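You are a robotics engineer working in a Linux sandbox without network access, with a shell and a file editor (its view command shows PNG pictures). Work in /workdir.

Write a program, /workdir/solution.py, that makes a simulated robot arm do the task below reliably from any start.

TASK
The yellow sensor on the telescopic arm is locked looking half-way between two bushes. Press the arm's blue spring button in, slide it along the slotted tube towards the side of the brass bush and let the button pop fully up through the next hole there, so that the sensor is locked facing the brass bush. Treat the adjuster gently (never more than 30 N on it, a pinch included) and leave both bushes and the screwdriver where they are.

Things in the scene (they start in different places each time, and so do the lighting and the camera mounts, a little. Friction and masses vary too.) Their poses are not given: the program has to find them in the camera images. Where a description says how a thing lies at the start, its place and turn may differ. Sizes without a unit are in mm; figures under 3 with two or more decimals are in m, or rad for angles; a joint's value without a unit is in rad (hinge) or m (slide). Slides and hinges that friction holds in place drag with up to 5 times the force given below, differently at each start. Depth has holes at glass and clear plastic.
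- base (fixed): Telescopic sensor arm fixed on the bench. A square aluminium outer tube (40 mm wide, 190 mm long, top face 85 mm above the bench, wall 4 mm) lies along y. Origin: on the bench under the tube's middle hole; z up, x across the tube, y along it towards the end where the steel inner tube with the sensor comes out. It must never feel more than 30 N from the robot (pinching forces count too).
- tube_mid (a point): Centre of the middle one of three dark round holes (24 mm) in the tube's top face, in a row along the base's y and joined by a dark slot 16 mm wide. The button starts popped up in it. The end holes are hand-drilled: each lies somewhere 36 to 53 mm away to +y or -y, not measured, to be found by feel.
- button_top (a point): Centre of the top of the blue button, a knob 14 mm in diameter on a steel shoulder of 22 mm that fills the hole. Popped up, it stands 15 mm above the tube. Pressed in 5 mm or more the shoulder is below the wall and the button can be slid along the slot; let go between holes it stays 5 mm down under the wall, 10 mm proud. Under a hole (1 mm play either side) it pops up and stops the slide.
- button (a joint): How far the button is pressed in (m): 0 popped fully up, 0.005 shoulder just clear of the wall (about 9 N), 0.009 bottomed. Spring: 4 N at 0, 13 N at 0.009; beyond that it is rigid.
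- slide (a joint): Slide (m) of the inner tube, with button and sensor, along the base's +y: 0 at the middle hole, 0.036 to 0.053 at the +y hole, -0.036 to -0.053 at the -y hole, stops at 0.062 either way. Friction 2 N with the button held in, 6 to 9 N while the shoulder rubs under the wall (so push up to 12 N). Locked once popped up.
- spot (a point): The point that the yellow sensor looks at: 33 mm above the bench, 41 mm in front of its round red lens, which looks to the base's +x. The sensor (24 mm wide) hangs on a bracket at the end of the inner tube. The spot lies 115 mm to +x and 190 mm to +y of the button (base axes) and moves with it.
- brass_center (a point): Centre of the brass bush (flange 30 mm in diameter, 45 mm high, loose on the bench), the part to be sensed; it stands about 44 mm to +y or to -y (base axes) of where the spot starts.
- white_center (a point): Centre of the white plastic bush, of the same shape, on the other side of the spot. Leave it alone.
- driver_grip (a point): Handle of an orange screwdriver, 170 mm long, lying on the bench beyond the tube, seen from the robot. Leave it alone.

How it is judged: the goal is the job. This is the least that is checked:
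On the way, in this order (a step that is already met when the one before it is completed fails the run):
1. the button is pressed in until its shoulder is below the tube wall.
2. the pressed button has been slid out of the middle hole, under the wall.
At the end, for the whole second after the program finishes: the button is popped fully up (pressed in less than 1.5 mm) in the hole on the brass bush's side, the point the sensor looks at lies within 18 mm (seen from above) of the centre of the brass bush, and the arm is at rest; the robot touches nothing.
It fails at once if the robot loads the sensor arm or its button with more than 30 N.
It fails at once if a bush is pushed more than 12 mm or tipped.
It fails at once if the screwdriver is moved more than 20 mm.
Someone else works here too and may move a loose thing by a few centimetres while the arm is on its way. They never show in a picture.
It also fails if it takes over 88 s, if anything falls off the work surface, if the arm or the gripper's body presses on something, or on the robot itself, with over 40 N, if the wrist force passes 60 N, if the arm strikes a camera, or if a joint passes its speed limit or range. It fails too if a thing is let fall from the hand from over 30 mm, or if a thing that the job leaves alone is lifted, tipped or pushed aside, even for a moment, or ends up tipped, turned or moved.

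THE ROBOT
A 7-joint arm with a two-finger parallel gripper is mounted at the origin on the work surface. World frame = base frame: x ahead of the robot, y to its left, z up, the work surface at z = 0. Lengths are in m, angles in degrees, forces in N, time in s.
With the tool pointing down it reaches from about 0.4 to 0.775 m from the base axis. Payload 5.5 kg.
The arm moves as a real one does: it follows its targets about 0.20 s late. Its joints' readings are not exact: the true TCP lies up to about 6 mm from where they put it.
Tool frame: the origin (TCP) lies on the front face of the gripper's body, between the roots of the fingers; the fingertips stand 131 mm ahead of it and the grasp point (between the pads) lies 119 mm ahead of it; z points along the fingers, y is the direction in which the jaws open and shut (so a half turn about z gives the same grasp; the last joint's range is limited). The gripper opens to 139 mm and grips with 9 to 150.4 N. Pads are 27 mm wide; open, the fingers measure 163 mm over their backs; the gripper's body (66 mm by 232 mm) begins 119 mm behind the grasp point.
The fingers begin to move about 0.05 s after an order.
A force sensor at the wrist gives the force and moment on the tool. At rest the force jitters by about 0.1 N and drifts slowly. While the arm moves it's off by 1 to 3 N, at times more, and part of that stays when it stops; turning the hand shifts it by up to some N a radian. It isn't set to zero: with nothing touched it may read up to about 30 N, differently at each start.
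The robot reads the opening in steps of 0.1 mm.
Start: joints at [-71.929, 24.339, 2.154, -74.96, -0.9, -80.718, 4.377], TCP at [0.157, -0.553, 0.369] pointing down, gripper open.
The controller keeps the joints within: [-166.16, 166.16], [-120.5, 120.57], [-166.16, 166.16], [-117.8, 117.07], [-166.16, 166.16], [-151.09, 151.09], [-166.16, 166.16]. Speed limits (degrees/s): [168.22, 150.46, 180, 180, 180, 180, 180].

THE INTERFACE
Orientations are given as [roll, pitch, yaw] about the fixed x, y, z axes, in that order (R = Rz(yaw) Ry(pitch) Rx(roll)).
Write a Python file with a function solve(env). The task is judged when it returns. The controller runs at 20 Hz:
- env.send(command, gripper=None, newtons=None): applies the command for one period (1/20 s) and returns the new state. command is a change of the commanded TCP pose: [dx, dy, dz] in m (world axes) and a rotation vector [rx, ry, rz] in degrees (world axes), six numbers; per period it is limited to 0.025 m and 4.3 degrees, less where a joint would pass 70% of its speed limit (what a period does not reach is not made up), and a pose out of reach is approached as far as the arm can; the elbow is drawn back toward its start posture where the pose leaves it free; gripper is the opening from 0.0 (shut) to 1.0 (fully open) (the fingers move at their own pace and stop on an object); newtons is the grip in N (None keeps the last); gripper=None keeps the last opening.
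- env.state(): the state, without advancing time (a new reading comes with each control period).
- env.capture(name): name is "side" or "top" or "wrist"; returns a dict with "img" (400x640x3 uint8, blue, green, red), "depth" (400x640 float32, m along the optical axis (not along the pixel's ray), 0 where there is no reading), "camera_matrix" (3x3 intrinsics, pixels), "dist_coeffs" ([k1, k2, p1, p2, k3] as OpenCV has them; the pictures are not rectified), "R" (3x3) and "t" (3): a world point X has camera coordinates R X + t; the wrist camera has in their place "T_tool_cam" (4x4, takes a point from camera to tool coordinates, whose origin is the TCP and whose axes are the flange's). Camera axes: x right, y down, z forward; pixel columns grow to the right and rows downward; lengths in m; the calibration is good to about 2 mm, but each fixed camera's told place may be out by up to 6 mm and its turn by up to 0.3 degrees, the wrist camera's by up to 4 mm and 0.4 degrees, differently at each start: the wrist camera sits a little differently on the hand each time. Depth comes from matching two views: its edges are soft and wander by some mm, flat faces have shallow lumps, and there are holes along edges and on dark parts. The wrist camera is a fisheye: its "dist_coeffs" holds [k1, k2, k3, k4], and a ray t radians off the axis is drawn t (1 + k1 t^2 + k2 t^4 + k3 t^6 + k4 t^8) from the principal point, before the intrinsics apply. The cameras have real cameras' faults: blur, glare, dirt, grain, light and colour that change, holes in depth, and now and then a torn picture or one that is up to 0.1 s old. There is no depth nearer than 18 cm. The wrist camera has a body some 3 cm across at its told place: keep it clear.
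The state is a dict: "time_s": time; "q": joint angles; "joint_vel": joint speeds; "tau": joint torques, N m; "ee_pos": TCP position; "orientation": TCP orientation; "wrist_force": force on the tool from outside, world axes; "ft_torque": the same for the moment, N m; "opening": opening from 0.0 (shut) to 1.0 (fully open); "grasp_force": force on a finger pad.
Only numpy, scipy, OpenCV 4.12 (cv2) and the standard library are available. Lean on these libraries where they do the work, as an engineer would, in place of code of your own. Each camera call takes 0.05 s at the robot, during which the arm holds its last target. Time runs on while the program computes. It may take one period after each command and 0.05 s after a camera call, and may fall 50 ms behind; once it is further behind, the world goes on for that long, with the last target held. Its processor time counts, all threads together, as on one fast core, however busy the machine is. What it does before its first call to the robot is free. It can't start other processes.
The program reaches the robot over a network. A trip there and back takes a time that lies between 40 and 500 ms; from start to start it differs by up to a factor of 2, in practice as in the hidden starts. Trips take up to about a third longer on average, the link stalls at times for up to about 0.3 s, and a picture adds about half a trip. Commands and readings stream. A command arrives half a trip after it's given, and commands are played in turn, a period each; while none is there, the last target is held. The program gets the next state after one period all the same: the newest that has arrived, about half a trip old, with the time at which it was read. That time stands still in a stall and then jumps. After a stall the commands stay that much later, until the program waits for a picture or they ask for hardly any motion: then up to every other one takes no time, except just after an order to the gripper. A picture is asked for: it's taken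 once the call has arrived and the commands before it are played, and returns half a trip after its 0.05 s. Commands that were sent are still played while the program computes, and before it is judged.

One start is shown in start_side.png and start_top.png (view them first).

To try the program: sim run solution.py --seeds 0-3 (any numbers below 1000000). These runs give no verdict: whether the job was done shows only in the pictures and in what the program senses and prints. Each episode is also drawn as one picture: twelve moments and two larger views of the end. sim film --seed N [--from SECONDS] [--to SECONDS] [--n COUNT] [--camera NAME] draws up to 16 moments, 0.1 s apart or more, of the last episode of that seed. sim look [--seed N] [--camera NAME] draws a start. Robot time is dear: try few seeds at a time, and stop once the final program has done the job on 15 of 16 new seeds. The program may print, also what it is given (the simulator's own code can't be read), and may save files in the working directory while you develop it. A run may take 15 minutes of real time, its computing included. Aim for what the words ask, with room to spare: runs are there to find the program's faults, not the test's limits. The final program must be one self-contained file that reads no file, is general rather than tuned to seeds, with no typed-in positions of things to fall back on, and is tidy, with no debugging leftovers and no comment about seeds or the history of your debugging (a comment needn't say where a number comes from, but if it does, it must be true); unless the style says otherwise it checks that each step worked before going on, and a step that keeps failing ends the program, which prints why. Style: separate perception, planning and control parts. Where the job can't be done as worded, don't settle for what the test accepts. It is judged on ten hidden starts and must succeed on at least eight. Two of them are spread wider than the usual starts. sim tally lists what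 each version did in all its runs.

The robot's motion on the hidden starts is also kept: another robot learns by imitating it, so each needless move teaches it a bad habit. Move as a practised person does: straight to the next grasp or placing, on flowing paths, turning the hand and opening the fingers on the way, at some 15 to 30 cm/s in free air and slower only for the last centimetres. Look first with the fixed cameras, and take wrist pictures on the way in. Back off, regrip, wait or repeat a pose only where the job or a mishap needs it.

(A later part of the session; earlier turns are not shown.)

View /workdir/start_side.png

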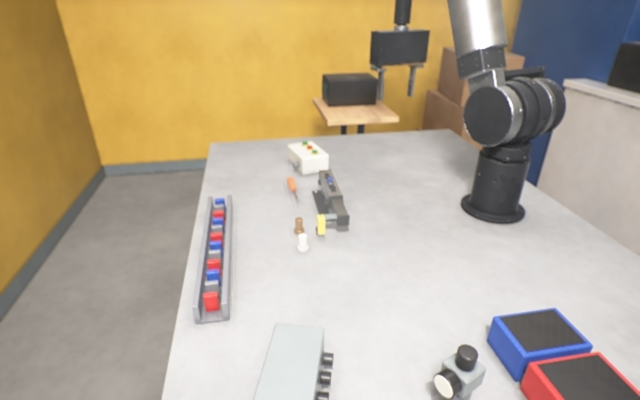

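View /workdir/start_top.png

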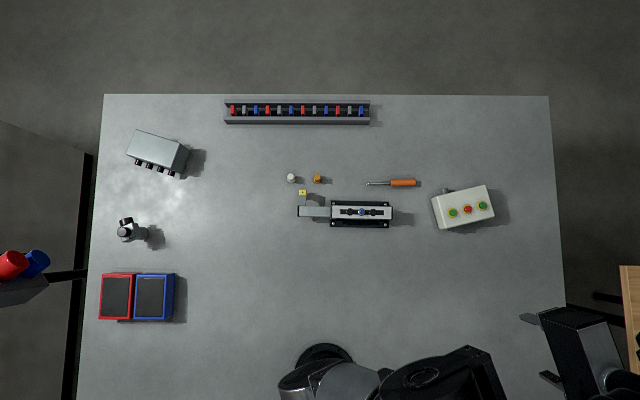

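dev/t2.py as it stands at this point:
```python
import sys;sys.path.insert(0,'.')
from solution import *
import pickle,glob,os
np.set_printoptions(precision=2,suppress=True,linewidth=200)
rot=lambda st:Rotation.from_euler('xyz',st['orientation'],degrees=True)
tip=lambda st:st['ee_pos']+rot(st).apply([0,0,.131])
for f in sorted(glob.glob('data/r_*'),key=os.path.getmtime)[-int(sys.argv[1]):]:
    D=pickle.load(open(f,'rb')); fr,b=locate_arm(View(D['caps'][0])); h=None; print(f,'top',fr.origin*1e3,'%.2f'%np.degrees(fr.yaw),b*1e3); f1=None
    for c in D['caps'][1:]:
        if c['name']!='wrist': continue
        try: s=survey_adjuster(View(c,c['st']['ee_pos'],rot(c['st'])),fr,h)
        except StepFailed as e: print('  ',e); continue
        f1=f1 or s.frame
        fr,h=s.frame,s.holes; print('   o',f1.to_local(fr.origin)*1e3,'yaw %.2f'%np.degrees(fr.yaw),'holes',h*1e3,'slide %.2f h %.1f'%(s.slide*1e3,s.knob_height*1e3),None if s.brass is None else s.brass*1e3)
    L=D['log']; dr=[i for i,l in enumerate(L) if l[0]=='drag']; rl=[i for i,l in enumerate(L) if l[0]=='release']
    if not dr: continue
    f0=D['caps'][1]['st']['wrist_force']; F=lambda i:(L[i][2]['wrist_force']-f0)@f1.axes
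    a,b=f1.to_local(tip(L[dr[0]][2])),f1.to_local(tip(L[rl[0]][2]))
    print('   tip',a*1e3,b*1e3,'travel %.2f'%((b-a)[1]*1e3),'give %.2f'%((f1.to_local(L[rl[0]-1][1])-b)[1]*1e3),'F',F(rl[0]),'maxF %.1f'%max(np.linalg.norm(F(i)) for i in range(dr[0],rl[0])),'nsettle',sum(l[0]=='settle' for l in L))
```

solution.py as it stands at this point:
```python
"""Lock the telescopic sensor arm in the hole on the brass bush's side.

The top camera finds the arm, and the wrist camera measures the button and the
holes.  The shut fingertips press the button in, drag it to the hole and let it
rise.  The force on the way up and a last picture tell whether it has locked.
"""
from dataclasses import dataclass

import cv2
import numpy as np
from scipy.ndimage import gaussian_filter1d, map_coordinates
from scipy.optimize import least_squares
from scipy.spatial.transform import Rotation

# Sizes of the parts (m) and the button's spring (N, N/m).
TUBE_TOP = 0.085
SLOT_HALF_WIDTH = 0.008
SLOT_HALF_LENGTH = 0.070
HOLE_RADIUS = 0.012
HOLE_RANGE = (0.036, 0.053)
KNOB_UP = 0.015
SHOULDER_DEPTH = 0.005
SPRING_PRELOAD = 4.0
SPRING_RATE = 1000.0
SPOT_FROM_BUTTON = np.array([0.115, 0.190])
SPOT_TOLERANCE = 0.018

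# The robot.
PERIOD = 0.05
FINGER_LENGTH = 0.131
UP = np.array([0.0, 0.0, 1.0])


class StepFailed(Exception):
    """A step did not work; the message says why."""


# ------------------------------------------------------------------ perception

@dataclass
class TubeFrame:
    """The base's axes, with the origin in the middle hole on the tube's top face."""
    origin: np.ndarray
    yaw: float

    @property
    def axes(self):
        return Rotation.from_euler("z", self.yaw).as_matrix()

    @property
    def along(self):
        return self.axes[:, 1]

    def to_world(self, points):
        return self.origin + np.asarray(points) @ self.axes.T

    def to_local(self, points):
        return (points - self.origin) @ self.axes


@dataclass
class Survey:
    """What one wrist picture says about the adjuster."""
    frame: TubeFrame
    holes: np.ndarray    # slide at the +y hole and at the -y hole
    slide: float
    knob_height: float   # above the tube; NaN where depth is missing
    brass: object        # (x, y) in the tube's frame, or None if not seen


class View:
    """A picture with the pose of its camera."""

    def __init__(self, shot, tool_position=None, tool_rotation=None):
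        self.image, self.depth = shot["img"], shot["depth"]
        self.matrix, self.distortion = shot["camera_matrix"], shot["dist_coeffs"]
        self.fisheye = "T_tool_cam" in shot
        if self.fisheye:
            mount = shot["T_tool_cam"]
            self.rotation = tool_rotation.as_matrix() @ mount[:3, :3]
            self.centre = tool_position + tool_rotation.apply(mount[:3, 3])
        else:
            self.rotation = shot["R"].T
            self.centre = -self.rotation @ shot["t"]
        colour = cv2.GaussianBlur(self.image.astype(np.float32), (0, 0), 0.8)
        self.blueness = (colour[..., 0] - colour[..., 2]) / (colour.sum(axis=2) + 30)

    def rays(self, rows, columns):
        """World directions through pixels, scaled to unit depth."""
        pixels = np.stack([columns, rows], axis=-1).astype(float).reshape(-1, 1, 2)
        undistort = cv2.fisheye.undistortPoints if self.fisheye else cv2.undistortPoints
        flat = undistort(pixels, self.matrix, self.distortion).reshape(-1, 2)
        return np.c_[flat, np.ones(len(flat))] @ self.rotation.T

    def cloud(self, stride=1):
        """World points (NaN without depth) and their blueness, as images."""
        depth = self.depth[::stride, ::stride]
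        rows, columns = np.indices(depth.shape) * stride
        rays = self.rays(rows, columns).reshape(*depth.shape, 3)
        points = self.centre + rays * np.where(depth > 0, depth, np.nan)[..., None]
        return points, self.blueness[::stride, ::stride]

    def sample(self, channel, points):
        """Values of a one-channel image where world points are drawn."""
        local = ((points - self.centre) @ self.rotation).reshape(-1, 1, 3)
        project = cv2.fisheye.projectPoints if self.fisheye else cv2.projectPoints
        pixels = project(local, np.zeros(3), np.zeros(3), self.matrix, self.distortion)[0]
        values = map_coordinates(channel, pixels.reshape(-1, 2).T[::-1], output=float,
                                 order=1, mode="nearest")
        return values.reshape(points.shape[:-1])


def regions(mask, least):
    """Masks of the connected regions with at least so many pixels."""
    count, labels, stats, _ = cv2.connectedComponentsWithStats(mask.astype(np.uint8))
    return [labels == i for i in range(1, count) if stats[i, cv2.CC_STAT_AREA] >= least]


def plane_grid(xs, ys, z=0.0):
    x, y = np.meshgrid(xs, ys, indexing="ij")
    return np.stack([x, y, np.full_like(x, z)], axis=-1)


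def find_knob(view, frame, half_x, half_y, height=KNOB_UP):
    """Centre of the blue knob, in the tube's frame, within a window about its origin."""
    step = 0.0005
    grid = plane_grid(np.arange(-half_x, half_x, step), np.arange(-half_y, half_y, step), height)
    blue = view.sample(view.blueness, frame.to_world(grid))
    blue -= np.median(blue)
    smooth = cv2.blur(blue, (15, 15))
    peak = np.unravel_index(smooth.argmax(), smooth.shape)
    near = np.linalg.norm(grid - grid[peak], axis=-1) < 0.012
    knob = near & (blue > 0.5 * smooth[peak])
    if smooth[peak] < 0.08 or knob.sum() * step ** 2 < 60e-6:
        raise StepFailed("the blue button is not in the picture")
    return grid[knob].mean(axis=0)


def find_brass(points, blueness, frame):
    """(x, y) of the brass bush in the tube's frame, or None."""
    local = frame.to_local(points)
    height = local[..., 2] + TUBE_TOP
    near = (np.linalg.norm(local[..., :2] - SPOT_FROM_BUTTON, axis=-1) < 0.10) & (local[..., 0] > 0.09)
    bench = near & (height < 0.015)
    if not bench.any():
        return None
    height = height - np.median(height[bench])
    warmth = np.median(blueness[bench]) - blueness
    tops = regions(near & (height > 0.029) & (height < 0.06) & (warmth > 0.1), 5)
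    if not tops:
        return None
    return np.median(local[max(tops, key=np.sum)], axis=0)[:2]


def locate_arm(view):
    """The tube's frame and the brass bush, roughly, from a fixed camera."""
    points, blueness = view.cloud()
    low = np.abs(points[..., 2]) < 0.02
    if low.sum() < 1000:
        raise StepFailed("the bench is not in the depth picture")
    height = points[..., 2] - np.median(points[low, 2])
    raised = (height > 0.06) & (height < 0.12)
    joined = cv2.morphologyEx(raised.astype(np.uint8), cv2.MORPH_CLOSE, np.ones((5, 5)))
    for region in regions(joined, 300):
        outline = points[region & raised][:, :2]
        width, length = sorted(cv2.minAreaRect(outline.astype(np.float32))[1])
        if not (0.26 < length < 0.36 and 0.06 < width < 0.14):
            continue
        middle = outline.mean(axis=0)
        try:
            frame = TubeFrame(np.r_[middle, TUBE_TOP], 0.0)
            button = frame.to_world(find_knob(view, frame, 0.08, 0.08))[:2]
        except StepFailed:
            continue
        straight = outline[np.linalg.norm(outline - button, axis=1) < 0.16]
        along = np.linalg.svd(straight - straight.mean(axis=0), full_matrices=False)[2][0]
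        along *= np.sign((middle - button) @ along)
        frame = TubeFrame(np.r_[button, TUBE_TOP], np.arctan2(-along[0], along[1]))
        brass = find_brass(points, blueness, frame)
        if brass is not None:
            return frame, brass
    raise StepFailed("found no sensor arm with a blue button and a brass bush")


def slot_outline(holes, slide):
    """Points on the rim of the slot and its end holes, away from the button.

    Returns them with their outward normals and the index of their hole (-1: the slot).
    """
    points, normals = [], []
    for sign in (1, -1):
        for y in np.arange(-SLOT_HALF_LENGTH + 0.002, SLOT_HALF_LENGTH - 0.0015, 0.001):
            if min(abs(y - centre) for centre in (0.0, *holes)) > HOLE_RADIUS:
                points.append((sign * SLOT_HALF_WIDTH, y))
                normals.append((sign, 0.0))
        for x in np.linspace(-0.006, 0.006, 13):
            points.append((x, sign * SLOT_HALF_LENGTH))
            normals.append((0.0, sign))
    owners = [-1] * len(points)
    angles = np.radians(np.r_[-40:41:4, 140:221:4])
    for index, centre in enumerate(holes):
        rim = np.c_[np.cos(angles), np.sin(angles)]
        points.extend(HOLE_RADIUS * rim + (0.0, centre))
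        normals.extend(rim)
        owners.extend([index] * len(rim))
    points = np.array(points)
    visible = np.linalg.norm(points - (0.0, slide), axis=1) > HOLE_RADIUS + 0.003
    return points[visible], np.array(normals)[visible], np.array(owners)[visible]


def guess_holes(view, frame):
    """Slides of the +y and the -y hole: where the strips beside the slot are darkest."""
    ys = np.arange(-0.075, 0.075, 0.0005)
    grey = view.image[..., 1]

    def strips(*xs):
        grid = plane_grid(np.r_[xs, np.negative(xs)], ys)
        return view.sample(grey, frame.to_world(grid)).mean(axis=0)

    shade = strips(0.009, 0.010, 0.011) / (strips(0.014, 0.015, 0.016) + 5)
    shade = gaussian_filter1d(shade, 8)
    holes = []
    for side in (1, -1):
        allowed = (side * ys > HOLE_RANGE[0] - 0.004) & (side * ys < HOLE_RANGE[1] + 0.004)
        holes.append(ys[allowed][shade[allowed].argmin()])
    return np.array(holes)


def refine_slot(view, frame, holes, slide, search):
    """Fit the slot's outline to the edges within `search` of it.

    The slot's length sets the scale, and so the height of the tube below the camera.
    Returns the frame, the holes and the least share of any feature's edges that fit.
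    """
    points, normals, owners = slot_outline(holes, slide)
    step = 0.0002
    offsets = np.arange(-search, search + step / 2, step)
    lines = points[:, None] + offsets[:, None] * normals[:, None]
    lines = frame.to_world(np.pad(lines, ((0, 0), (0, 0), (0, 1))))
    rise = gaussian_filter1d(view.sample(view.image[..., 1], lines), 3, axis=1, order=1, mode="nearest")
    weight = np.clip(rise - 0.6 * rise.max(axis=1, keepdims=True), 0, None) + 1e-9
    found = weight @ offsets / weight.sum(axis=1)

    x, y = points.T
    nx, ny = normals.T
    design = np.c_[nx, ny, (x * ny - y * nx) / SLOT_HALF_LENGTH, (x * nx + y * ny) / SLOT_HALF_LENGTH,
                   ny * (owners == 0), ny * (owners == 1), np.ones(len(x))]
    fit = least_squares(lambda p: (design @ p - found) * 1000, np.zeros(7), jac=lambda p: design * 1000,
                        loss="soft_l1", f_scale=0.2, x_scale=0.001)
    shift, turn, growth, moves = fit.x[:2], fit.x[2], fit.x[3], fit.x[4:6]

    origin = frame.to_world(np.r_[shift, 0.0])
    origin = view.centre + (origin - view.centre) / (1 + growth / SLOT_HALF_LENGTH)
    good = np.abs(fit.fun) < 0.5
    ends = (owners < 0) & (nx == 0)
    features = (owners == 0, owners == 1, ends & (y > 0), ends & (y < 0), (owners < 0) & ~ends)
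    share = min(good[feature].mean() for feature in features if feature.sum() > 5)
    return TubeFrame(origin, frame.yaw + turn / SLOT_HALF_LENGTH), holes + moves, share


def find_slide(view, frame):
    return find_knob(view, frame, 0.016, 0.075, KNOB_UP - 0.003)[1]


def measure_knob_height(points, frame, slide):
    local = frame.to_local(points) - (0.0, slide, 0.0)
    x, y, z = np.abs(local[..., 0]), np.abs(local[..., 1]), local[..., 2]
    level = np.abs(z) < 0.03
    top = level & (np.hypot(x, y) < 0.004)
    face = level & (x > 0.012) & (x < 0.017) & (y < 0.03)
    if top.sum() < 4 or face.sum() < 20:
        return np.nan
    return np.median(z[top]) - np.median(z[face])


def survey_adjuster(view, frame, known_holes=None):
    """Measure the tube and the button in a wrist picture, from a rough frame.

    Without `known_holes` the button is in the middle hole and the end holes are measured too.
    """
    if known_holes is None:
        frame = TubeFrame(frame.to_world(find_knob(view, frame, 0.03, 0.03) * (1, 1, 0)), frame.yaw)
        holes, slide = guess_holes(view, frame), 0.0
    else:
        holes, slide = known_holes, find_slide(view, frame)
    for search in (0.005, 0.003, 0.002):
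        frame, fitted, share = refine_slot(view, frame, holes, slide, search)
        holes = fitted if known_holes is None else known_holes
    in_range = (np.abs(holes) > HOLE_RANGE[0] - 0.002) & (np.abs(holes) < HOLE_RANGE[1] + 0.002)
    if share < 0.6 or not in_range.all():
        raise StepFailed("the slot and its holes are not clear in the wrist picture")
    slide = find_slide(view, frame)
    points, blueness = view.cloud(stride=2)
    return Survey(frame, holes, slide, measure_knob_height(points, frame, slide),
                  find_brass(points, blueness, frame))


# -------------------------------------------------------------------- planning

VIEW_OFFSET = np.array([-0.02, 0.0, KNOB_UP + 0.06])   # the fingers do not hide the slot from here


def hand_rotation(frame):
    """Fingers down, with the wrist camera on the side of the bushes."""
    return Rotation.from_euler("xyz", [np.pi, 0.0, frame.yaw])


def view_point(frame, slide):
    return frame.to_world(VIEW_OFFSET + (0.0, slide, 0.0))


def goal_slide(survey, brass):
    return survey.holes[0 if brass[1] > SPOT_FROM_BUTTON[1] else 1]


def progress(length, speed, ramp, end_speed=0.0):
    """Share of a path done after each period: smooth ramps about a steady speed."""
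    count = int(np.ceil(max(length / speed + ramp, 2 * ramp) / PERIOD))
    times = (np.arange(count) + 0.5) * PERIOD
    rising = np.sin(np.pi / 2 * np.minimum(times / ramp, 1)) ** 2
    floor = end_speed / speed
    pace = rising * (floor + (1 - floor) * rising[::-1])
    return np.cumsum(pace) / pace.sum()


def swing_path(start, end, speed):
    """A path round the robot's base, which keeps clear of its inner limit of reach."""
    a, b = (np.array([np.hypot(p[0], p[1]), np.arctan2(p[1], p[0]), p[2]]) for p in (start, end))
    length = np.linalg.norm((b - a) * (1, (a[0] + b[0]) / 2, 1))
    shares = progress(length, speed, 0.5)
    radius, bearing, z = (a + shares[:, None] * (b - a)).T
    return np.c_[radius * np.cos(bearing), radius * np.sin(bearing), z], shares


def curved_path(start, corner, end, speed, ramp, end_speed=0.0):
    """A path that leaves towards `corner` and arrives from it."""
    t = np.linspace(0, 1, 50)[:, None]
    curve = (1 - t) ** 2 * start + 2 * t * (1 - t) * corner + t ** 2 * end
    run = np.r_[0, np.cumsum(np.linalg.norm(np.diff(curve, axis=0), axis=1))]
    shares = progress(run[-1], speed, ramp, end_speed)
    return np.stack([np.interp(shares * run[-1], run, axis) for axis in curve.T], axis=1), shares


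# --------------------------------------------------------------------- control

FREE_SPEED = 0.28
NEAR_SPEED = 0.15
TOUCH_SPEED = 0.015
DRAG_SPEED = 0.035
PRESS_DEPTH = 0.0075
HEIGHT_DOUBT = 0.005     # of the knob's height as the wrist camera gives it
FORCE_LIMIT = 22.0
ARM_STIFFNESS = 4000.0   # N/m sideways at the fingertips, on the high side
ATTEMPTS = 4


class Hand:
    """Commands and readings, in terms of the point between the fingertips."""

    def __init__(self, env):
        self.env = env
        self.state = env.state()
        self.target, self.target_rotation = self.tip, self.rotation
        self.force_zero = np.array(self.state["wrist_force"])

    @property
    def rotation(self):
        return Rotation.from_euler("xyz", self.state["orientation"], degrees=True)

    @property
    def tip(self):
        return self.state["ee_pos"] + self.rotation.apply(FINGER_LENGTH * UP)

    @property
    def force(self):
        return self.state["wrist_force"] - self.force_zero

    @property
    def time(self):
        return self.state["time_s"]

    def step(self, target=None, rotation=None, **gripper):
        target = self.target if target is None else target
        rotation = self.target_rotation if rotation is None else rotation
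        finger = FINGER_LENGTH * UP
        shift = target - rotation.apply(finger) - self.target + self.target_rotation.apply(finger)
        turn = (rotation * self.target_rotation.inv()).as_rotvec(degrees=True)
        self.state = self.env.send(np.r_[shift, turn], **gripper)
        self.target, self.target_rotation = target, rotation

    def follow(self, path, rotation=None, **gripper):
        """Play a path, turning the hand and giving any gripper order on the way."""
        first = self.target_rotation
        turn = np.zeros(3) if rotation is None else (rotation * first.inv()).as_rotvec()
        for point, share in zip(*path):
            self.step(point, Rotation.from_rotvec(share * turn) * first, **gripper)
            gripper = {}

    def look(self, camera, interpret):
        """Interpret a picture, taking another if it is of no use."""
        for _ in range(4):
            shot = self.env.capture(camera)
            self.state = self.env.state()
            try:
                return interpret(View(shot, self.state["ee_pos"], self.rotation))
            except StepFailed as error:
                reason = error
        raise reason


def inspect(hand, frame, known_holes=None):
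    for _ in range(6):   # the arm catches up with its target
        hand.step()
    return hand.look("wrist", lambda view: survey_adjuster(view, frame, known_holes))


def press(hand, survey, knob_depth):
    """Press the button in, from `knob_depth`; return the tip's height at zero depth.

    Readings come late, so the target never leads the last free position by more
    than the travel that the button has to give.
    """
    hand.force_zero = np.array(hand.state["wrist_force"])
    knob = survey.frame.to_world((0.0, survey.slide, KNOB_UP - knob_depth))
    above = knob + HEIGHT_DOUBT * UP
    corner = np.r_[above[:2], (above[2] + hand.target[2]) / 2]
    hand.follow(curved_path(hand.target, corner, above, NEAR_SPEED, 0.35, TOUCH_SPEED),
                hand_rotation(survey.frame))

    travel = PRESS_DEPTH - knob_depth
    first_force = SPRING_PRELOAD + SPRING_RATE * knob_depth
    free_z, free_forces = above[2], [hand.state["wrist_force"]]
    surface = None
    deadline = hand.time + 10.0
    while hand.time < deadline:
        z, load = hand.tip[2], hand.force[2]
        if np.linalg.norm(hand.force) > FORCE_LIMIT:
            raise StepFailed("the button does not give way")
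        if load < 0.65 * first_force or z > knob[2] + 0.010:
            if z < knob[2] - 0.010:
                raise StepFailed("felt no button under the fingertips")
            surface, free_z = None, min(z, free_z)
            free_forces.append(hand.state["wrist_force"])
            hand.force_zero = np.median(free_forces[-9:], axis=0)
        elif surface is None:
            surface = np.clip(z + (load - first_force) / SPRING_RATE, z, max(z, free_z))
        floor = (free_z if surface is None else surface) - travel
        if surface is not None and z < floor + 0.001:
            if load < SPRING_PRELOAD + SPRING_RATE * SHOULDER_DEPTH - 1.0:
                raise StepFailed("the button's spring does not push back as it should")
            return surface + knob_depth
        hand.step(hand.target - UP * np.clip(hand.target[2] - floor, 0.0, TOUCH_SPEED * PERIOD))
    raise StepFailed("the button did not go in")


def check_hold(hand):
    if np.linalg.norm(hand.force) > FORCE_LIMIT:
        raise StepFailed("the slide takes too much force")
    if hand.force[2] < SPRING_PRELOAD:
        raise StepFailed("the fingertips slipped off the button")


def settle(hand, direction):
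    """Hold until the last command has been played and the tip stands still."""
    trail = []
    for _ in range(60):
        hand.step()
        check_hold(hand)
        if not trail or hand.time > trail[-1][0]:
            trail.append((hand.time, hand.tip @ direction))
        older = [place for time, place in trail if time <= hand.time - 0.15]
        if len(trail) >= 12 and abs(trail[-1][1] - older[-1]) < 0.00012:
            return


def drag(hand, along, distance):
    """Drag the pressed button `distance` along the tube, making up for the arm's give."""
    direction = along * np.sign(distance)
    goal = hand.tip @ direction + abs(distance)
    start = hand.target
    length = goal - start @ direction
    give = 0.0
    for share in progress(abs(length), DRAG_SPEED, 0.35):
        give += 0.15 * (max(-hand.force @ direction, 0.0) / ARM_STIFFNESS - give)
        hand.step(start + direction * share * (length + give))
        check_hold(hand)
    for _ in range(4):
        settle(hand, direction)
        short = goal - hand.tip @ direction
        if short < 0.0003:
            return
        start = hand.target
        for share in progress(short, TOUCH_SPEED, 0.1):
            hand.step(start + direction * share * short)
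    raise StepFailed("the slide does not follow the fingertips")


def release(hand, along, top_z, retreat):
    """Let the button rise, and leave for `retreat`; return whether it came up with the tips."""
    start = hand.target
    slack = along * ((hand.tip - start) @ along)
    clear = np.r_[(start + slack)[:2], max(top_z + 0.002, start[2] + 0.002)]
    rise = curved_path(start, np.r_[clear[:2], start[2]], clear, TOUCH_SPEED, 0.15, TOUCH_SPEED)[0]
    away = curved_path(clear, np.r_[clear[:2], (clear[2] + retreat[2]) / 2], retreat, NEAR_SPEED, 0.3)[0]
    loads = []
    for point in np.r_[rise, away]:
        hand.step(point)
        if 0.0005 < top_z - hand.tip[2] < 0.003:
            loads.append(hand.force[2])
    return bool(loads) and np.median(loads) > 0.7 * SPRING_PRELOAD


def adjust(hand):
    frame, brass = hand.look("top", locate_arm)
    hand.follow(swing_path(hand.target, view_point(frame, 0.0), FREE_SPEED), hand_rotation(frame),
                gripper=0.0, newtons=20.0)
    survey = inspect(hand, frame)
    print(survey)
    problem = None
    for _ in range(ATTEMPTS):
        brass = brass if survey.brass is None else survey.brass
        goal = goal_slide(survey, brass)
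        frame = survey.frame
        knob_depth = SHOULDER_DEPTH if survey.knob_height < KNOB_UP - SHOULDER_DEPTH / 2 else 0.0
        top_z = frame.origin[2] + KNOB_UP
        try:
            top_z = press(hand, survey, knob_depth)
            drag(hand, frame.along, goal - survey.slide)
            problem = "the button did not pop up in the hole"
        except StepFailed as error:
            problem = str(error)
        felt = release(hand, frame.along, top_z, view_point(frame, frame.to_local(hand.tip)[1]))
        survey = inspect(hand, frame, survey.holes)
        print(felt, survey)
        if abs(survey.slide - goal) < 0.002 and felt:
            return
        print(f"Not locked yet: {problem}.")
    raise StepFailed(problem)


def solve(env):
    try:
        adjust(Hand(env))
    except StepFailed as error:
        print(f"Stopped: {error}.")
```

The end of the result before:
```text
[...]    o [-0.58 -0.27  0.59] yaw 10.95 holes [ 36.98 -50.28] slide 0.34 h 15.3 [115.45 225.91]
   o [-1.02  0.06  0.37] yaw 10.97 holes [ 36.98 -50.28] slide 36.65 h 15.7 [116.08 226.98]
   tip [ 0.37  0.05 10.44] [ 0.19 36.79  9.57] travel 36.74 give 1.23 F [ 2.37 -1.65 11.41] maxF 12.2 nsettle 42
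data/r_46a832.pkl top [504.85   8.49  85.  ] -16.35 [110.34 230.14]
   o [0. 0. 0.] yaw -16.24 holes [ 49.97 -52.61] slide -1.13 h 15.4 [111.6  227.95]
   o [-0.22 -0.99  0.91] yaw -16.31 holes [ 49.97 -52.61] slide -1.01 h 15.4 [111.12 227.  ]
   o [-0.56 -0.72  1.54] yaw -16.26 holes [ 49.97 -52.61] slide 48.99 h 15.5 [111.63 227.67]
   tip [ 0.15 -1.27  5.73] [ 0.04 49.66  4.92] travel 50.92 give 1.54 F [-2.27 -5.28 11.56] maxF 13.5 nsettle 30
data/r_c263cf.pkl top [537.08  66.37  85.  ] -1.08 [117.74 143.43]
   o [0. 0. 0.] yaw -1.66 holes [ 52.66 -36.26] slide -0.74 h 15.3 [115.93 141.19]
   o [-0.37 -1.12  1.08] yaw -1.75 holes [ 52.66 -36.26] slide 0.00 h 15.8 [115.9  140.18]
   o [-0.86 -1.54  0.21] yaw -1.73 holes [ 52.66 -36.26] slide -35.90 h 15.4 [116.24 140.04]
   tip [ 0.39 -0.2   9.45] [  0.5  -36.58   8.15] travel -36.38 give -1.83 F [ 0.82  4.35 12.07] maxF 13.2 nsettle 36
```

```bash
cd /workdir; cat > solution.py <<'E'
"""Lock the telescopic sensor arm in the hole on the brass bush's side.

The top camera finds the arm, and the wrist camera measures the button and the
holes.  The shut fingertips, leaning like a thumb, press the button in, drag it to
the hole and let it rise.  A last wrist picture checks that it has locked.
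"""
from dataclasses import dataclass

import cv2
import numpy as np
from scipy.ndimage import gaussian_filter1d, map_coordinates
from scipy.optimize import least_squares
from scipy.spatial.transform import Rotation

# The adjuster (m, N).
TUBE_TOP = 0.085
SLOT_HALF_WIDTH = 0.008
SLOT_HALF_LENGTH = 0.070
HOLE_RADIUS = 0.012
HOLE_RANGE = (0.036, 0.053)
KNOB_RADIUS = 0.007
KNOB_UP = 0.015
SHOULDER_DEPTH = 0.005
SPRING_PRELOAD = 4.0
SPRING_RATE = 1000.0
SPOT_FROM_BUTTON = np.array([0.115, 0.190])
SPOT_TOLERANCE = 0.018

# The robot.
PERIOD = 0.05
FINGER_LENGTH = 0.131
UP = np.array([0.0, 0.0, 1.0])


class StepFailed(Exception):
    """A step did not work; the message says why."""


# ------------------------------------------------------------------ perception

@dataclass
class TubeFrame:
    """The base's axes, with the origin in the middle hole on the tube's top face."""
    origin: np.ndarray
    yaw: float

    @property
    def axes(self):
        return Rotation.from_euler("z", self.yaw).as_matrix()

    @property
    def along(self):
        return self.axes[:, 1]

    def to_world(self, points):
        return self.origin + np.asarray(points) @ self.axes.T

    def to_local(self, points):
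        return (points - self.origin) @ self.axes


@dataclass
class Survey:
    """What a wrist picture says about the adjuster."""
    frame: TubeFrame
    holes: np.ndarray    # slide at the +y hole and at the -y hole
    knob_zero: float     # y at which the knob is seen when the slide is 0
    slide: float
    knob_height: float   # above the tube; NaN where depth is missing
    brass: object        # (x, y) in the tube's frame, or None if not seen


class View:
    """A picture with the pose of its camera."""

    def __init__(self, shot, tool_position=None, tool_rotation=None):
        self.image, self.depth = shot["img"], shot["depth"]
        self.matrix, self.distortion = shot["camera_matrix"], shot["dist_coeffs"]
        self.fisheye = "T_tool_cam" in shot
        if self.fisheye:
            mount = shot["T_tool_cam"]
            self.rotation = tool_rotation.as_matrix() @ mount[:3, :3]
            self.centre = tool_position + tool_rotation.apply(mount[:3, 3])
        else:
            self.rotation = shot["R"].T
            self.centre = -self.rotation @ shot["t"]
        colour = cv2.GaussianBlur(self.image.astype(np.float32), (0, 0), 0.8)
        self.blueness = (colour[..., 0] - colour[..., 2]) / (colour.sum(axis=2) + 60)

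    def cloud(self, stride=1):
        """World points (NaN without depth) and their blueness, as images."""
        depth = self.depth[::stride, ::stride]
        rows, columns = np.indices(depth.shape) * float(stride)
        pixels = np.stack([columns, rows], axis=-1).reshape(-1, 1, 2)
        undistort = cv2.fisheye.undistortPoints if self.fisheye else cv2.undistortPoints
        flat = undistort(pixels, self.matrix, self.distortion).reshape(*depth.shape, 2)
        rays = np.dstack([flat, np.ones(depth.shape)]) @ self.rotation.T
        points = self.centre + rays * np.where(depth > 0, depth, np.nan)[..., None]
        return points, self.blueness[::stride, ::stride]

    def sample(self, channel, points):
        """Values of a one-channel image where world points are drawn."""
        local = ((points - self.centre) @ self.rotation).reshape(-1, 1, 3)
        project = cv2.fisheye.projectPoints if self.fisheye else cv2.projectPoints
        pixels = project(local, np.zeros(3), np.zeros(3), self.matrix, self.distortion)[0]
        values = map_coordinates(channel, pixels.reshape(-1, 2).T[::-1], output=float,
                                 order=1, mode="nearest")
        return values.reshape(points.shape[:-1])


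def regions(mask, least):
    """Masks of the connected regions with at least so many pixels."""
    count, labels, stats, _ = cv2.connectedComponentsWithStats(mask.astype(np.uint8))
    return [labels == i for i in range(1, count) if stats[i, cv2.CC_STAT_AREA] >= least]


def plane_grid(xs, ys, z=0.0):
    x, y = np.meshgrid(xs, ys, indexing="ij")
    return np.stack([x, y, np.full_like(x, z)], axis=-1)


def find_knob(view, frame, half_x, half_y):
    """Centre of the blue knob, in the tube's frame, within a window about its origin."""
    step = 0.0005
    grid = plane_grid(np.arange(-half_x, half_x, step), np.arange(-half_y, half_y, step),
                      KNOB_UP - SHOULDER_DEPTH / 2)
    blue = view.sample(view.blueness, frame.to_world(grid))
    blue -= np.median(blue)
    smooth = cv2.blur(blue, (15, 15))
    peak = np.unravel_index(smooth.argmax(), smooth.shape)
    near = np.linalg.norm(grid - grid[peak], axis=-1) < HOLE_RADIUS
    knob = near & (blue > 0.5 * smooth[peak])
    if smooth[peak] < 0.06 or knob.sum() * step ** 2 < 0.4 * np.pi * KNOB_RADIUS ** 2:
        raise StepFailed("the blue button is not in the picture")
    return grid[knob].mean(axis=0)


def find_brass(points, blueness, frame):
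    """(x, y) in the tube's frame of the warm-coloured bush near the spot, or None."""
    local = frame.to_local(points)
    height = local[..., 2] + TUBE_TOP
    near = (np.linalg.norm(local[..., :2] - SPOT_FROM_BUTTON, axis=-1) < 0.10) & (local[..., 0] > 0.09)
    bench = near & (height < 0.015)
    if not bench.any():
        return None
    height = height - np.median(height[bench])
    warmth = np.median(blueness[bench]) - blueness
    brass, warmest = None, 0.08
    for bush in regions(near & (height > 0.028) & (height < 0.06), 6):
        centre = np.median(local[bush], axis=0)[:2]
        body = np.linalg.norm(local[near][:, :2] - centre, axis=1) < 0.016
        tint = np.percentile(warmth[near][body], 75) if body.any() else 0.0
        if tint > warmest:
            brass, warmest = centre, tint
    return brass


def match_arm_shape(view, raised, button):
    """Yaw at which the arm's L shape about `button` best fits the raised pixels, and the fit."""
    ys = np.arange(-0.08, 0.19, 0.015)
    tube = plane_grid([-0.01, 0.01], ys).reshape(-1, 3)
    bracket = plane_grid([0.03, 0.045, 0.06], [SPOT_FROM_BUTTON[1]]).reshape(-1, 3)
    beside = plane_grid([-0.04, 0.04], ys[ys < 0.15]).reshape(-1, 3)
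    yaws = np.radians(np.arange(-180, 180, 2.0))
    turns = Rotation.from_euler("z", yaws).as_matrix().transpose(0, 2, 1)
    on_tube, on_bracket, on_bench = (view.sample(raised, button + part @ turns).mean(axis=1)
                                     for part in (tube, bracket, beside))
    fits = 0.8 * on_tube + 0.2 * on_bracket - on_bench
    return yaws[fits.argmax()], fits.max()


def locate_arm(view):
    """The tube's frame and the brass bush (or None), roughly, from the top camera."""
    points, blueness = view.cloud()
    low = np.abs(points[..., 2]) < 0.02
    if low.sum() < 1000:
        raise StepFailed("the bench is not in the depth picture")
    height = points[..., 2] - np.median(points[low, 2])
    raised = (height > 0.06) & (height < 0.12)
    filled = cv2.morphologyEx(raised.astype(np.uint8), cv2.MORPH_CLOSE, np.ones((7, 7)))
    blue = blueness - np.median(blueness[low]) > 0.07

    matches = []
    for spot in regions(blue & (filled > 0), 4):
        around = raised & (cv2.dilate(spot.astype(np.uint8), np.ones((5, 5))) > 0)
        if around.any() and spot.sum() < 300:
            button = np.r_[np.median(points[around], axis=0)[:2], TUBE_TOP]
            yaw, fit = match_arm_shape(view, filled, button)
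            matches.append((fit, TubeFrame(button, yaw)))
    fit, frame = max(matches, key=lambda match: match[0], default=(0.0, None))
    if fit < 0.6:
        raise StepFailed("found no sensor arm with a blue button")

    local = frame.to_local(points[raised])
    tube = local[(np.abs(local[:, 0]) < 0.035) & (local[:, 1] > -0.09) & (local[:, 1] < 0.16)]
    yaw = frame.yaw - np.arctan(np.polyfit(tube[:, 1], tube[:, 0], 1)[0])
    frame = TubeFrame(frame.origin, yaw)
    frame = TubeFrame(frame.to_world(find_knob(view, frame, 0.02, 0.07) * (1, 1, 0)), yaw)
    return frame, find_brass(points, blueness, frame)


def slot_outline(holes, slide):
    """Points on the rim of the slot and its end holes, away from the button.

    Returns them with their outward normals and the index of their hole (-1: the slot).
    """
    points, normals = [], []
    for sign in (1, -1):
        for y in np.arange(-SLOT_HALF_LENGTH + 0.002, SLOT_HALF_LENGTH - 0.0015, 0.001):
            if min(abs(y - centre) for centre in (0.0, *holes)) > HOLE_RADIUS:
                points.append((sign * SLOT_HALF_WIDTH, y))
                normals.append((sign, 0.0))
        for x in np.linspace(-0.006, 0.006, 13):
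            points.append((x, sign * SLOT_HALF_LENGTH))
            normals.append((0.0, sign))
    owners = [-1] * len(points)
    angles = np.radians(np.r_[-40:41:4, 140:221:4])
    rim = np.c_[np.cos(angles), np.sin(angles)]
    for index, centre in enumerate(holes):
        points.extend(HOLE_RADIUS * rim + (0.0, centre))
        normals.extend(rim)
        owners.extend([index] * len(rim))
    points = np.array(points)
    visible = np.linalg.norm(points - (0.0, slide), axis=1) > HOLE_RADIUS + 0.003
    return points[visible], np.array(normals)[visible], np.array(owners)[visible]


def guess_holes(view, frame):
    """Slides of the +y and the -y hole: where the strips beside the slot are darkest."""
    ys = np.arange(-0.075, 0.075, 0.0005)

    def strips(*xs):
        grid = plane_grid(np.r_[xs, np.negative(xs)], ys)
        return view.sample(view.image[..., 1], frame.to_world(grid)).mean(axis=0)

    shade = gaussian_filter1d(strips(0.009, 0.010, 0.011) / (strips(0.014, 0.015, 0.016) + 5), 8)
    holes = []
    for side in (1, -1):
        allowed = (side * ys > HOLE_RANGE[0] - 0.004) & (side * ys < HOLE_RANGE[1] + 0.004)
        holes.append(ys[allowed][shade[allowed].argmin()])
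    return np.array(holes)


def refine_slot(view, frame, holes, slide, search):
    """Fit the slot's outline to the dark-to-bright edges within `search` of it.

    The slot's length sets the scale, and so the distance of the tube from the camera.
    Returns the frame, the holes and the least share of any feature's edges that fit.
    """
    points, normals, owners = slot_outline(holes, slide)
    offsets = np.arange(-search, search + 0.0001, 0.0002)
    lines = points[:, None] + offsets[:, None] * normals[:, None]
    grey = view.sample(view.image[..., 1], frame.to_world(np.pad(lines, ((0, 0), (0, 0), (0, 1)))))
    rise = gaussian_filter1d(grey, 3, axis=1, order=1, mode="nearest")
    weight = np.clip(rise - 0.6 * rise.max(axis=1, keepdims=True), 0, None) + 1e-9
    found_mm = 1000 * weight @ offsets / weight.sum(axis=1)

    # Unknowns: shift (2), turn, growth, each hole's shift, and a common bias of the edges.
    (x, y), (nx, ny) = points.T / SLOT_HALF_LENGTH, normals.T
    design = np.c_[nx, ny, x * ny - y * nx, x * nx + y * ny,
                   ny * (owners == 0), ny * (owners == 1), np.ones(len(x))]
    fit = least_squares(lambda p: design @ p - found_mm, np.zeros(7), jac=lambda p: design.copy(),
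                        loss="soft_l1", f_scale=0.2)
    shift, (turn, growth), moves = fit.x[:2] / 1000, fit.x[2:4] / 1000 / SLOT_HALF_LENGTH, fit.x[4:6] / 1000
    origin = view.centre + (frame.to_world(np.r_[shift, 0.0]) - view.centre) / (1 + growth)

    good = np.abs(fit.fun) < 0.5
    ends = (owners < 0) & (nx == 0)
    features = (owners == 0, owners == 1, ends & (y > 0), ends & (y < 0), (owners < 0) & ~ends)
    share = min(good[feature].mean() for feature in features if feature.sum() > 5)
    return TubeFrame(origin, frame.yaw + turn), holes + moves, share


def measure_knob_height(points, frame, slide):
    local = frame.to_local(points) - (0.0, slide, 0.0)
    x, y, z = np.abs(local[..., 0]), np.abs(local[..., 1]), local[..., 2]
    level = np.abs(z) < 0.03
    top = level & (np.hypot(x, y) < 0.004)
    face = level & (x > 0.012) & (x < 0.017) & (y < 0.03)
    if top.sum() < 4 or face.sum() < 20:
        return np.nan
    return np.median(z[top]) - np.median(z[face])


def survey_adjuster(view, frame, earlier=None):
    """Measure the tube and the button in a wrist picture, from a rough frame.

    Without an earlier survey the button is in the middle hole and the end holes are measured.
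    """
    window = (0.016, 0.075)
    if earlier is None:
        frame = TubeFrame(frame.to_world(find_knob(view, frame, 0.03, 0.03) * (1, 1, 0)), frame.yaw)
        holes, slide = guess_holes(view, frame), 0.0
    else:
        holes, slide = earlier.holes, find_knob(view, frame, *window)[1]
    for search in (0.005, 0.003, 0.002):
        frame, fitted, share = refine_slot(view, frame, holes, slide, search)
        if earlier is None:
            holes = fitted
    in_range = (np.abs(holes) > HOLE_RANGE[0] - 0.002) & (np.abs(holes) < HOLE_RANGE[1] + 0.002)
    if share < 0.5 or not in_range.all():
        raise StepFailed("the slot and its holes are not clear in the wrist picture")
    knob = find_knob(view, frame, *window)[1]
    knob_zero = knob if earlier is None else earlier.knob_zero
    points, blueness = view.cloud(stride=2)
    return Survey(frame, holes, knob_zero, knob - knob_zero,
                  measure_knob_height(points, frame, knob), find_brass(points, blueness, frame))


# -------------------------------------------------------------------- planning

VIEW_OFFSET = np.array([-0.02, 0.0, KNOB_UP + 0.06])   # from here the fingers do not hide the slot
LEAN = np.radians(15)


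def hand_rotation(frame, side=0):
    """Fingers down, wrist camera towards the bushes, and the tips leaning to `side` of the tube.

    Leaning tips push the knob along as well as in, so that the drag needs less friction.
    """
    return Rotation.from_euler("xyz", [np.pi + side * LEAN, 0.0, frame.yaw])


def view_point(frame, slide):
    return frame.to_world(VIEW_OFFSET + (0.0, slide, 0.0))


def touch_point(survey, side, knob_height):
    """The rear edge of the knob's top, which the leaning tips meet first."""
    return survey.frame.to_world((0.0, survey.slide - side * KNOB_RADIUS, knob_height))


def goal_slide(survey, brass):
    return survey.holes[0 if brass[1] > SPOT_FROM_BUTTON[1] else 1]


def progress(length, speed, ramp, start_speed=0.0, end_speed=0.0):
    """Share of a path done after each period: smooth ramps about a steady speed."""
    count = int(np.ceil(max(length / speed + ramp, 2 * ramp) / PERIOD))
    times = (np.arange(count) + 0.5) * PERIOD
    lack = np.cos(np.pi / 2 * np.minimum(times / ramp, 1)) ** 2
    pace = speed - (speed - start_speed) * lack - (speed - end_speed) * lack[::-1]
    return np.cumsum(pace) / pace.sum()


def swing_path(start, end, speed):
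    """Points and shares of a path round the robot's base, clear of its inner limit of reach."""
    a, b = (np.array([np.hypot(p[0], p[1]), np.arctan2(p[1], p[0]), p[2]]) for p in (start, end))
    shares = progress(np.linalg.norm((b - a) * (1, (a[0] + b[0]) / 2, 1)), speed, 0.5)
    radius, bearing, z = (a + shares[:, None] * (b - a)).T
    return np.c_[radius * np.cos(bearing), radius * np.sin(bearing), z], shares


def curved_path(start, corner, end, speed, ramp, start_speed=0.0, end_speed=0.0):
    """Points and shares of a path that leaves towards `corner` and arrives from it."""
    t = np.linspace(0, 1, 50)[:, None]
    curve = (1 - t) ** 2 * start + 2 * t * (1 - t) * corner + t ** 2 * end
    run = np.r_[0, np.cumsum(np.linalg.norm(np.diff(curve, axis=0), axis=1))]
    shares = progress(run[-1], speed, ramp, start_speed, end_speed)
    return np.stack([np.interp(shares * run[-1], run, axis) for axis in curve.T], axis=1), shares


# --------------------------------------------------------------------- control

FREE_SPEED = 0.28
NEAR_SPEED = 0.15
TOUCH_SPEED = 0.015
DRAG_SPEED = 0.035
PRESS_DEPTH = 0.0073
HEIGHT_DOUBT = 0.006     # of the knob's height as the wrist camera gives it
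FORCE_LIMIT = 22.0
ARM_STIFFNESS = 4000.0   # N/m sideways at the fingertips, on the high side
LOST_MOTION = 0.0005     # the slide goes about this much less far than the joints tell
ATTEMPTS = 4


class Hand:
    """Commands and readings, in terms of the point between the fingertips."""

    def __init__(self, env):
        self.env = env
        self.state = env.state()
        self.target, self.target_rotation = self.tip, self.rotation
        self.force_zero = np.array(self.state["wrist_force"])

    @property
    def rotation(self):
        return Rotation.from_euler("xyz", self.state["orientation"], degrees=True)

    @property
    def tip(self):
        return self.state["ee_pos"] + self.rotation.apply(FINGER_LENGTH * UP)

    @property
    def force(self):
        return self.state["wrist_force"] - self.force_zero

    @property
    def time(self):
        return self.state["time_s"]

    def step(self, target=None, rotation=None, **gripper):
        target = self.target if target is None else target
        rotation = self.target_rotation if rotation is None else rotation
        finger = FINGER_LENGTH * UP
        shift = target - rotation.apply(finger) - self.target + self.target_rotation.apply(finger)
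        turn = (rotation * self.target_rotation.inv()).as_rotvec(degrees=True)
        self.state = self.env.send(np.r_[shift, turn], **gripper)
        self.target, self.target_rotation = target, rotation

    def follow(self, path, rotation=None, **gripper):
        """Play a path, turning the hand and giving any gripper order on the way.

        Returns the tip's height and the upward force as read in each period.
        """
        first = self.target_rotation
        turn = np.zeros(3) if rotation is None else (rotation * first.inv()).as_rotvec()
        readings = []
        for point, share in zip(*path):
            self.step(point, Rotation.from_rotvec(share * turn) * first, **gripper)
            readings.append((self.tip[2], self.force[2]))
            gripper = {}
        return readings

    def look(self, camera, interpret):
        """Interpret a picture, taking another if it is of no use."""
        for _ in range(5):
            shot = self.env.capture(camera)
            self.state = self.env.state()
            try:
                return interpret(View(shot, self.state["ee_pos"], self.rotation))
            except StepFailed as error:
                reason = error
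        raise reason


def inspect(hand, frame, earlier=None):
    for _ in range(6):   # the arm catches up with its target
        hand.step()
    return hand.look("wrist", lambda view: survey_adjuster(view, frame, earlier))


def press(hand, survey, side, knob_is_up):
    """Press the button in; return the tip's height at which it would be fully up.

    The spring's force tells the depth.  Readings come late, so the target never
    leads the tip by more than the travel that the button is sure to have.
    """
    start_depth = 0.0 if knob_is_up else SHOULDER_DEPTH
    lead = PRESS_DEPTH - start_depth
    knob = touch_point(survey, side, KNOB_UP - start_depth)
    above = knob + HEIGHT_DOUBT * UP
    corner = np.r_[above[:2], (above[2] + hand.target[2]) / 2]
    hand.follow(curved_path(hand.target, corner, above, NEAR_SPEED, 0.35, end_speed=TOUCH_SPEED),
                hand_rotation(survey.frame, side))

    free_z, free_forces, tops = above[2], [], []
    hand.force_zero = np.array(hand.state["wrist_force"])
    deadline = hand.time + 8.0
    while hand.time < deadline:
        z, load = hand.tip[2], hand.force[2]
        if np.linalg.norm(hand.force) > FORCE_LIMIT:
            raise StepFailed("the button does not give way")
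        if load < 0.65 * SPRING_PRELOAD or z > above[2] + SHOULDER_DEPTH - start_depth + start_depth:
            if z < knob[2] - HEIGHT_DOUBT:
                raise StepFailed("felt no button under the fingertips")
            free_z, tops = min(z, free_z), []
            free_forces.append(hand.state["wrist_force"])
            hand.force_zero = np.median(free_forces[-9:], axis=0)
            floor = free_z - lead
        else:
            tops.append(z + (load - SPRING_PRELOAD) / SPRING_RATE)
            top = np.median(tops[-3:])
            floor = max(top - PRESS_DEPTH, z - lead, free_z - PRESS_DEPTH - 0.001)
            if top - z > PRESS_DEPTH - 0.0012 and hand.target[2] < floor + 0.0003:
                return top
        hand.step(hand.target - UP * np.clip(hand.target[2] - floor, 0.0, TOUCH_SPEED * PERIOD))
    raise StepFailed("the button did not go in")


def check_hold(hand):
    if np.linalg.norm(hand.force) > FORCE_LIMIT:
        raise StepFailed("the slide takes too much force")
    if hand.force[2] < SPRING_PRELOAD:
        raise StepFailed("the fingertips slipped off the button")


def settle(hand, direction):
    """Hold until the last command has been played and the tip stands still."""
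    trail = []
    for _ in range(60):
        hand.step()
        check_hold(hand)
        if not trail or hand.time > trail[-1][0]:
            trail.append((hand.time, hand.tip @ direction))
        older = [place for time, place in trail if time <= hand.time - 0.15]
        if len(trail) >= 12 and abs(trail[-1][1] - older[-1]) < 0.00015:
            return


def drag(hand, direction, distance):
    """Drag the pressed button `distance` in `direction`, making up for the arm's give."""
    goal = hand.tip @ direction + distance + LOST_MOTION
    start = hand.target
    length = goal - start @ direction
    give = 0.0
    for share in progress(abs(length), DRAG_SPEED, 0.35):
        give += 0.15 * (max(-hand.force @ direction, 0.0) / ARM_STIFFNESS - give)
        hand.step(start + direction * share * (length + give))
        check_hold(hand)
    for _ in range(5):
        settle(hand, direction)
        short = goal - hand.tip @ direction
        if short < 0.0003:
            return
        start = hand.target
        for share in progress(short, TOUCH_SPEED, 0.05):
            hand.step(start + direction * share * short)
    raise StepFailed("the slide does not follow the fingertips")


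def release(hand, frame, top, slide):
    """Let the button rise and back off to see it; return whether it came up with the tips."""
    start = hand.target
    slack = frame.along * np.clip((hand.tip - start) @ frame.along, -0.005, 0.005)
    clear = np.r_[(start + slack)[:2], max(top, start[2]) + 0.002]
    retreat = view_point(frame, slide)
    readings = hand.follow(curved_path(start, np.r_[clear[:2], start[2]], clear,
                                       TOUCH_SPEED, 0.1, end_speed=TOUCH_SPEED))
    readings += hand.follow(curved_path(clear, np.r_[clear[:2], (clear[2] + retreat[2]) / 2], retreat,
                                        NEAR_SPEED, 0.35, start_speed=TOUCH_SPEED), hand_rotation(frame))
    loads = [load for z, load in readings if 0.0005 < top - z < 0.003]
    return bool(loads) and np.median(loads) > 0.7 * SPRING_PRELOAD


def shift_button(hand, survey, goal, knob_is_up):
    """Press, drag to `goal` and let go; return whether a pop was felt, and any trouble met."""
    frame, side = survey.frame, np.sign(goal - survey.slide) or 1.0
    top, trouble = frame.origin[2] + KNOB_UP + HEIGHT_DOUBT, None
    try:
        top = press(hand, survey, side, knob_is_up)
        drag(hand, side * frame.along, abs(goal - survey.slide))
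    except StepFailed as error:
        trouble = str(error)
    return release(hand, frame, top, frame.to_local(hand.target)[1] + side * KNOB_RADIUS), trouble


def adjust(hand):
    frame, brass = hand.look("top", locate_arm)
    hand.follow(swing_path(hand.target, view_point(frame, 0.0), FREE_SPEED), hand_rotation(frame),
                gripper=0.0, newtons=20.0)
    survey = inspect(hand, frame)
    brass = brass if survey.brass is None else survey.brass
    if brass is None:
        raise StepFailed("found no brass bush near the sensor")

    knob_is_up = True
    for _ in range(ATTEMPTS):
        felt_pop, trouble = shift_button(hand, survey, goal_slide(survey, brass), knob_is_up)
        survey = inspect(hand, survey.frame, survey)
        brass = brass if survey.brass is None else survey.brass
        knob_is_up = felt_pop if np.isnan(survey.knob_height) else survey.knob_height > KNOB_UP - 0.002
        off_hole = survey.slide - goal_slide(survey, brass)
        if knob_is_up and abs(off_hole) < 0.003:
            miss = np.linalg.norm(SPOT_FROM_BUTTON + (0.0, survey.slide) - brass)
            if miss > SPOT_TOLERANCE:
                raise StepFailed(f"locked in the hole, but the brass bush is {1000 * miss:.0f} mm off the spot")
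            print(f"Locked at {1000 * survey.slide:+.1f} mm; the spot is {1000 * miss:.0f} mm from the brass bush.")
            return
        print(f"Not locked: {trouble or f'the button is {1000 * off_hole:+.1f} mm from the hole'}.")
    raise StepFailed(f"the button did not lock in {ATTEMPTS} attempts")


def solve(env):
    try:
        adjust(Hand(env))
    except StepFailed as error:
        print(f"Stopped: {error}.")
E
sed -i 's/z > above\[2\] + SHOULDER_DEPTH - start_depth + start_depth/z > above[2] + SHOULDER_DEPTH/' solution.py
sed -i 's/fr,h=s.frame,s.holes;/fr,h=s.frame,s;/; s/h\*1e3,.slide/s.holes*1e3,"zero %.2f"%(s.knob_zero*1e3),'"'"'slide/; s/l\[0\]==.release.\]/l[0]=="release_f"]/; s/,b\*1e3); f1/,b); f1/' dev/t2.py
cat > dev/mu.py <<'E'

_press=press; _once=[]
def press(hand,survey,side,up):
    top=_press(hand,survey,side,up)
    if not _once:
        _once.append(1); start=hand.target.copy(); d=survey.frame.along*side
        for i in range(20): hand.step(start+UP*0.0058*min(1,i/8))
        s2=hand.target.copy(); out=[]
        for i in range(44):
            hand.step(s2+d*0.00025*min(i,28)); out.append((round(-hand.force@d,1),round(hand.force[2],1),round((hand.tip-start)@d*1e3,1),round(hand.state['grasp_force'],1)))
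        print('MU',out[16::3])
        s3=hand.target.copy()
        for i in range(20): hand.step(s3+UP*0.012*min(1,i/8))
        hand.follow(curved_path(hand.target,hand.target+UP*.01,view_point(survey.frame,0),.1,.3),hand_rotation(survey.frame))
        s=inspect(hand,survey.frame,survey); survey.slide=s.slide
        top=_press(hand,survey,side,up)
    return top
E
python3 dev/t2.py 9; python3 - <<'E'
import sys;sys.path.insert(0,'.')
from solution import *
import pickle,glob,time
np.set_printoptions(precision=4,suppress=True)
for f in sorted(glob.glob('data/g_*')):
    t=time.process_time();print(locate_arm(View(pickle.load(open(f,'rb'))['top'])),time.process_time()-t)
print(hand_rotation(TubeFrame(UP,0.),1).apply(UP))
E
```

```text
data/r_1a3c3f.pkl top [449.81 -57.02  85.  ] -32.45 [0.12 0.24]
   o [0. 0. 0.] yaw -32.96 holes [ 51.85 -51.16] zero -0.20 slide 0.00 h 15.1 [114.69 231.84]
   o [-0.34 -0.52  1.12] yaw -33.00 holes [ 51.85 -51.16] zero -0.20 slide 51.76 h 15.6 [114.31 232.35]
(TubeFrame(origin=array([ 0.5959, -0.0882,  0.085 ]), yaw=np.float64(0.29664395499608015)), array([0.1174, 0.2301])) 0.1393337349999999
(TubeFrame(origin=array([ 0.4498, -0.057 ,  0.085 ]), yaw=np.float64(-0.566294786434475)), array([0.1153, 0.2358])) 0.11000252300000013
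(TubeFrame(origin=array([0.532 , 0.0255, 0.085 ]), yaw=np.float64(0.19457586380209463)), array([0.1189, 0.2322])) 0.121990174
(TubeFrame(origin=array([0.5002, 0.1088, 0.085 ]), yaw=np.float64(0.47800395509249655)), array([0.117, 0.146])) 0.11784255300000002
(TubeFrame(origin=array([0.505 , 0.0086, 0.085 ]), yaw=np.float64(-0.2852521054424565)), array([0.1112, 0.2311])) 0.12960171199999992
(TubeFrame(origin=array([0.5374, 0.0665, 0.085 ]), yaw=np.float64(-0.01929492924024581)), array([0.1183, 0.1431])) 0.10344215499999998
[ 0.      0.2588 -0.9659]
Traceback (most recent call last):
  File "/workdir/dev/t2.py", line 18, in <module>
    a,b=f1.to_local(tip(L[dr[0]][2])),f1.to_local(tip(L[rl[0]][2]))
                                                        ~~^^^
IndexError: list index out of range
```

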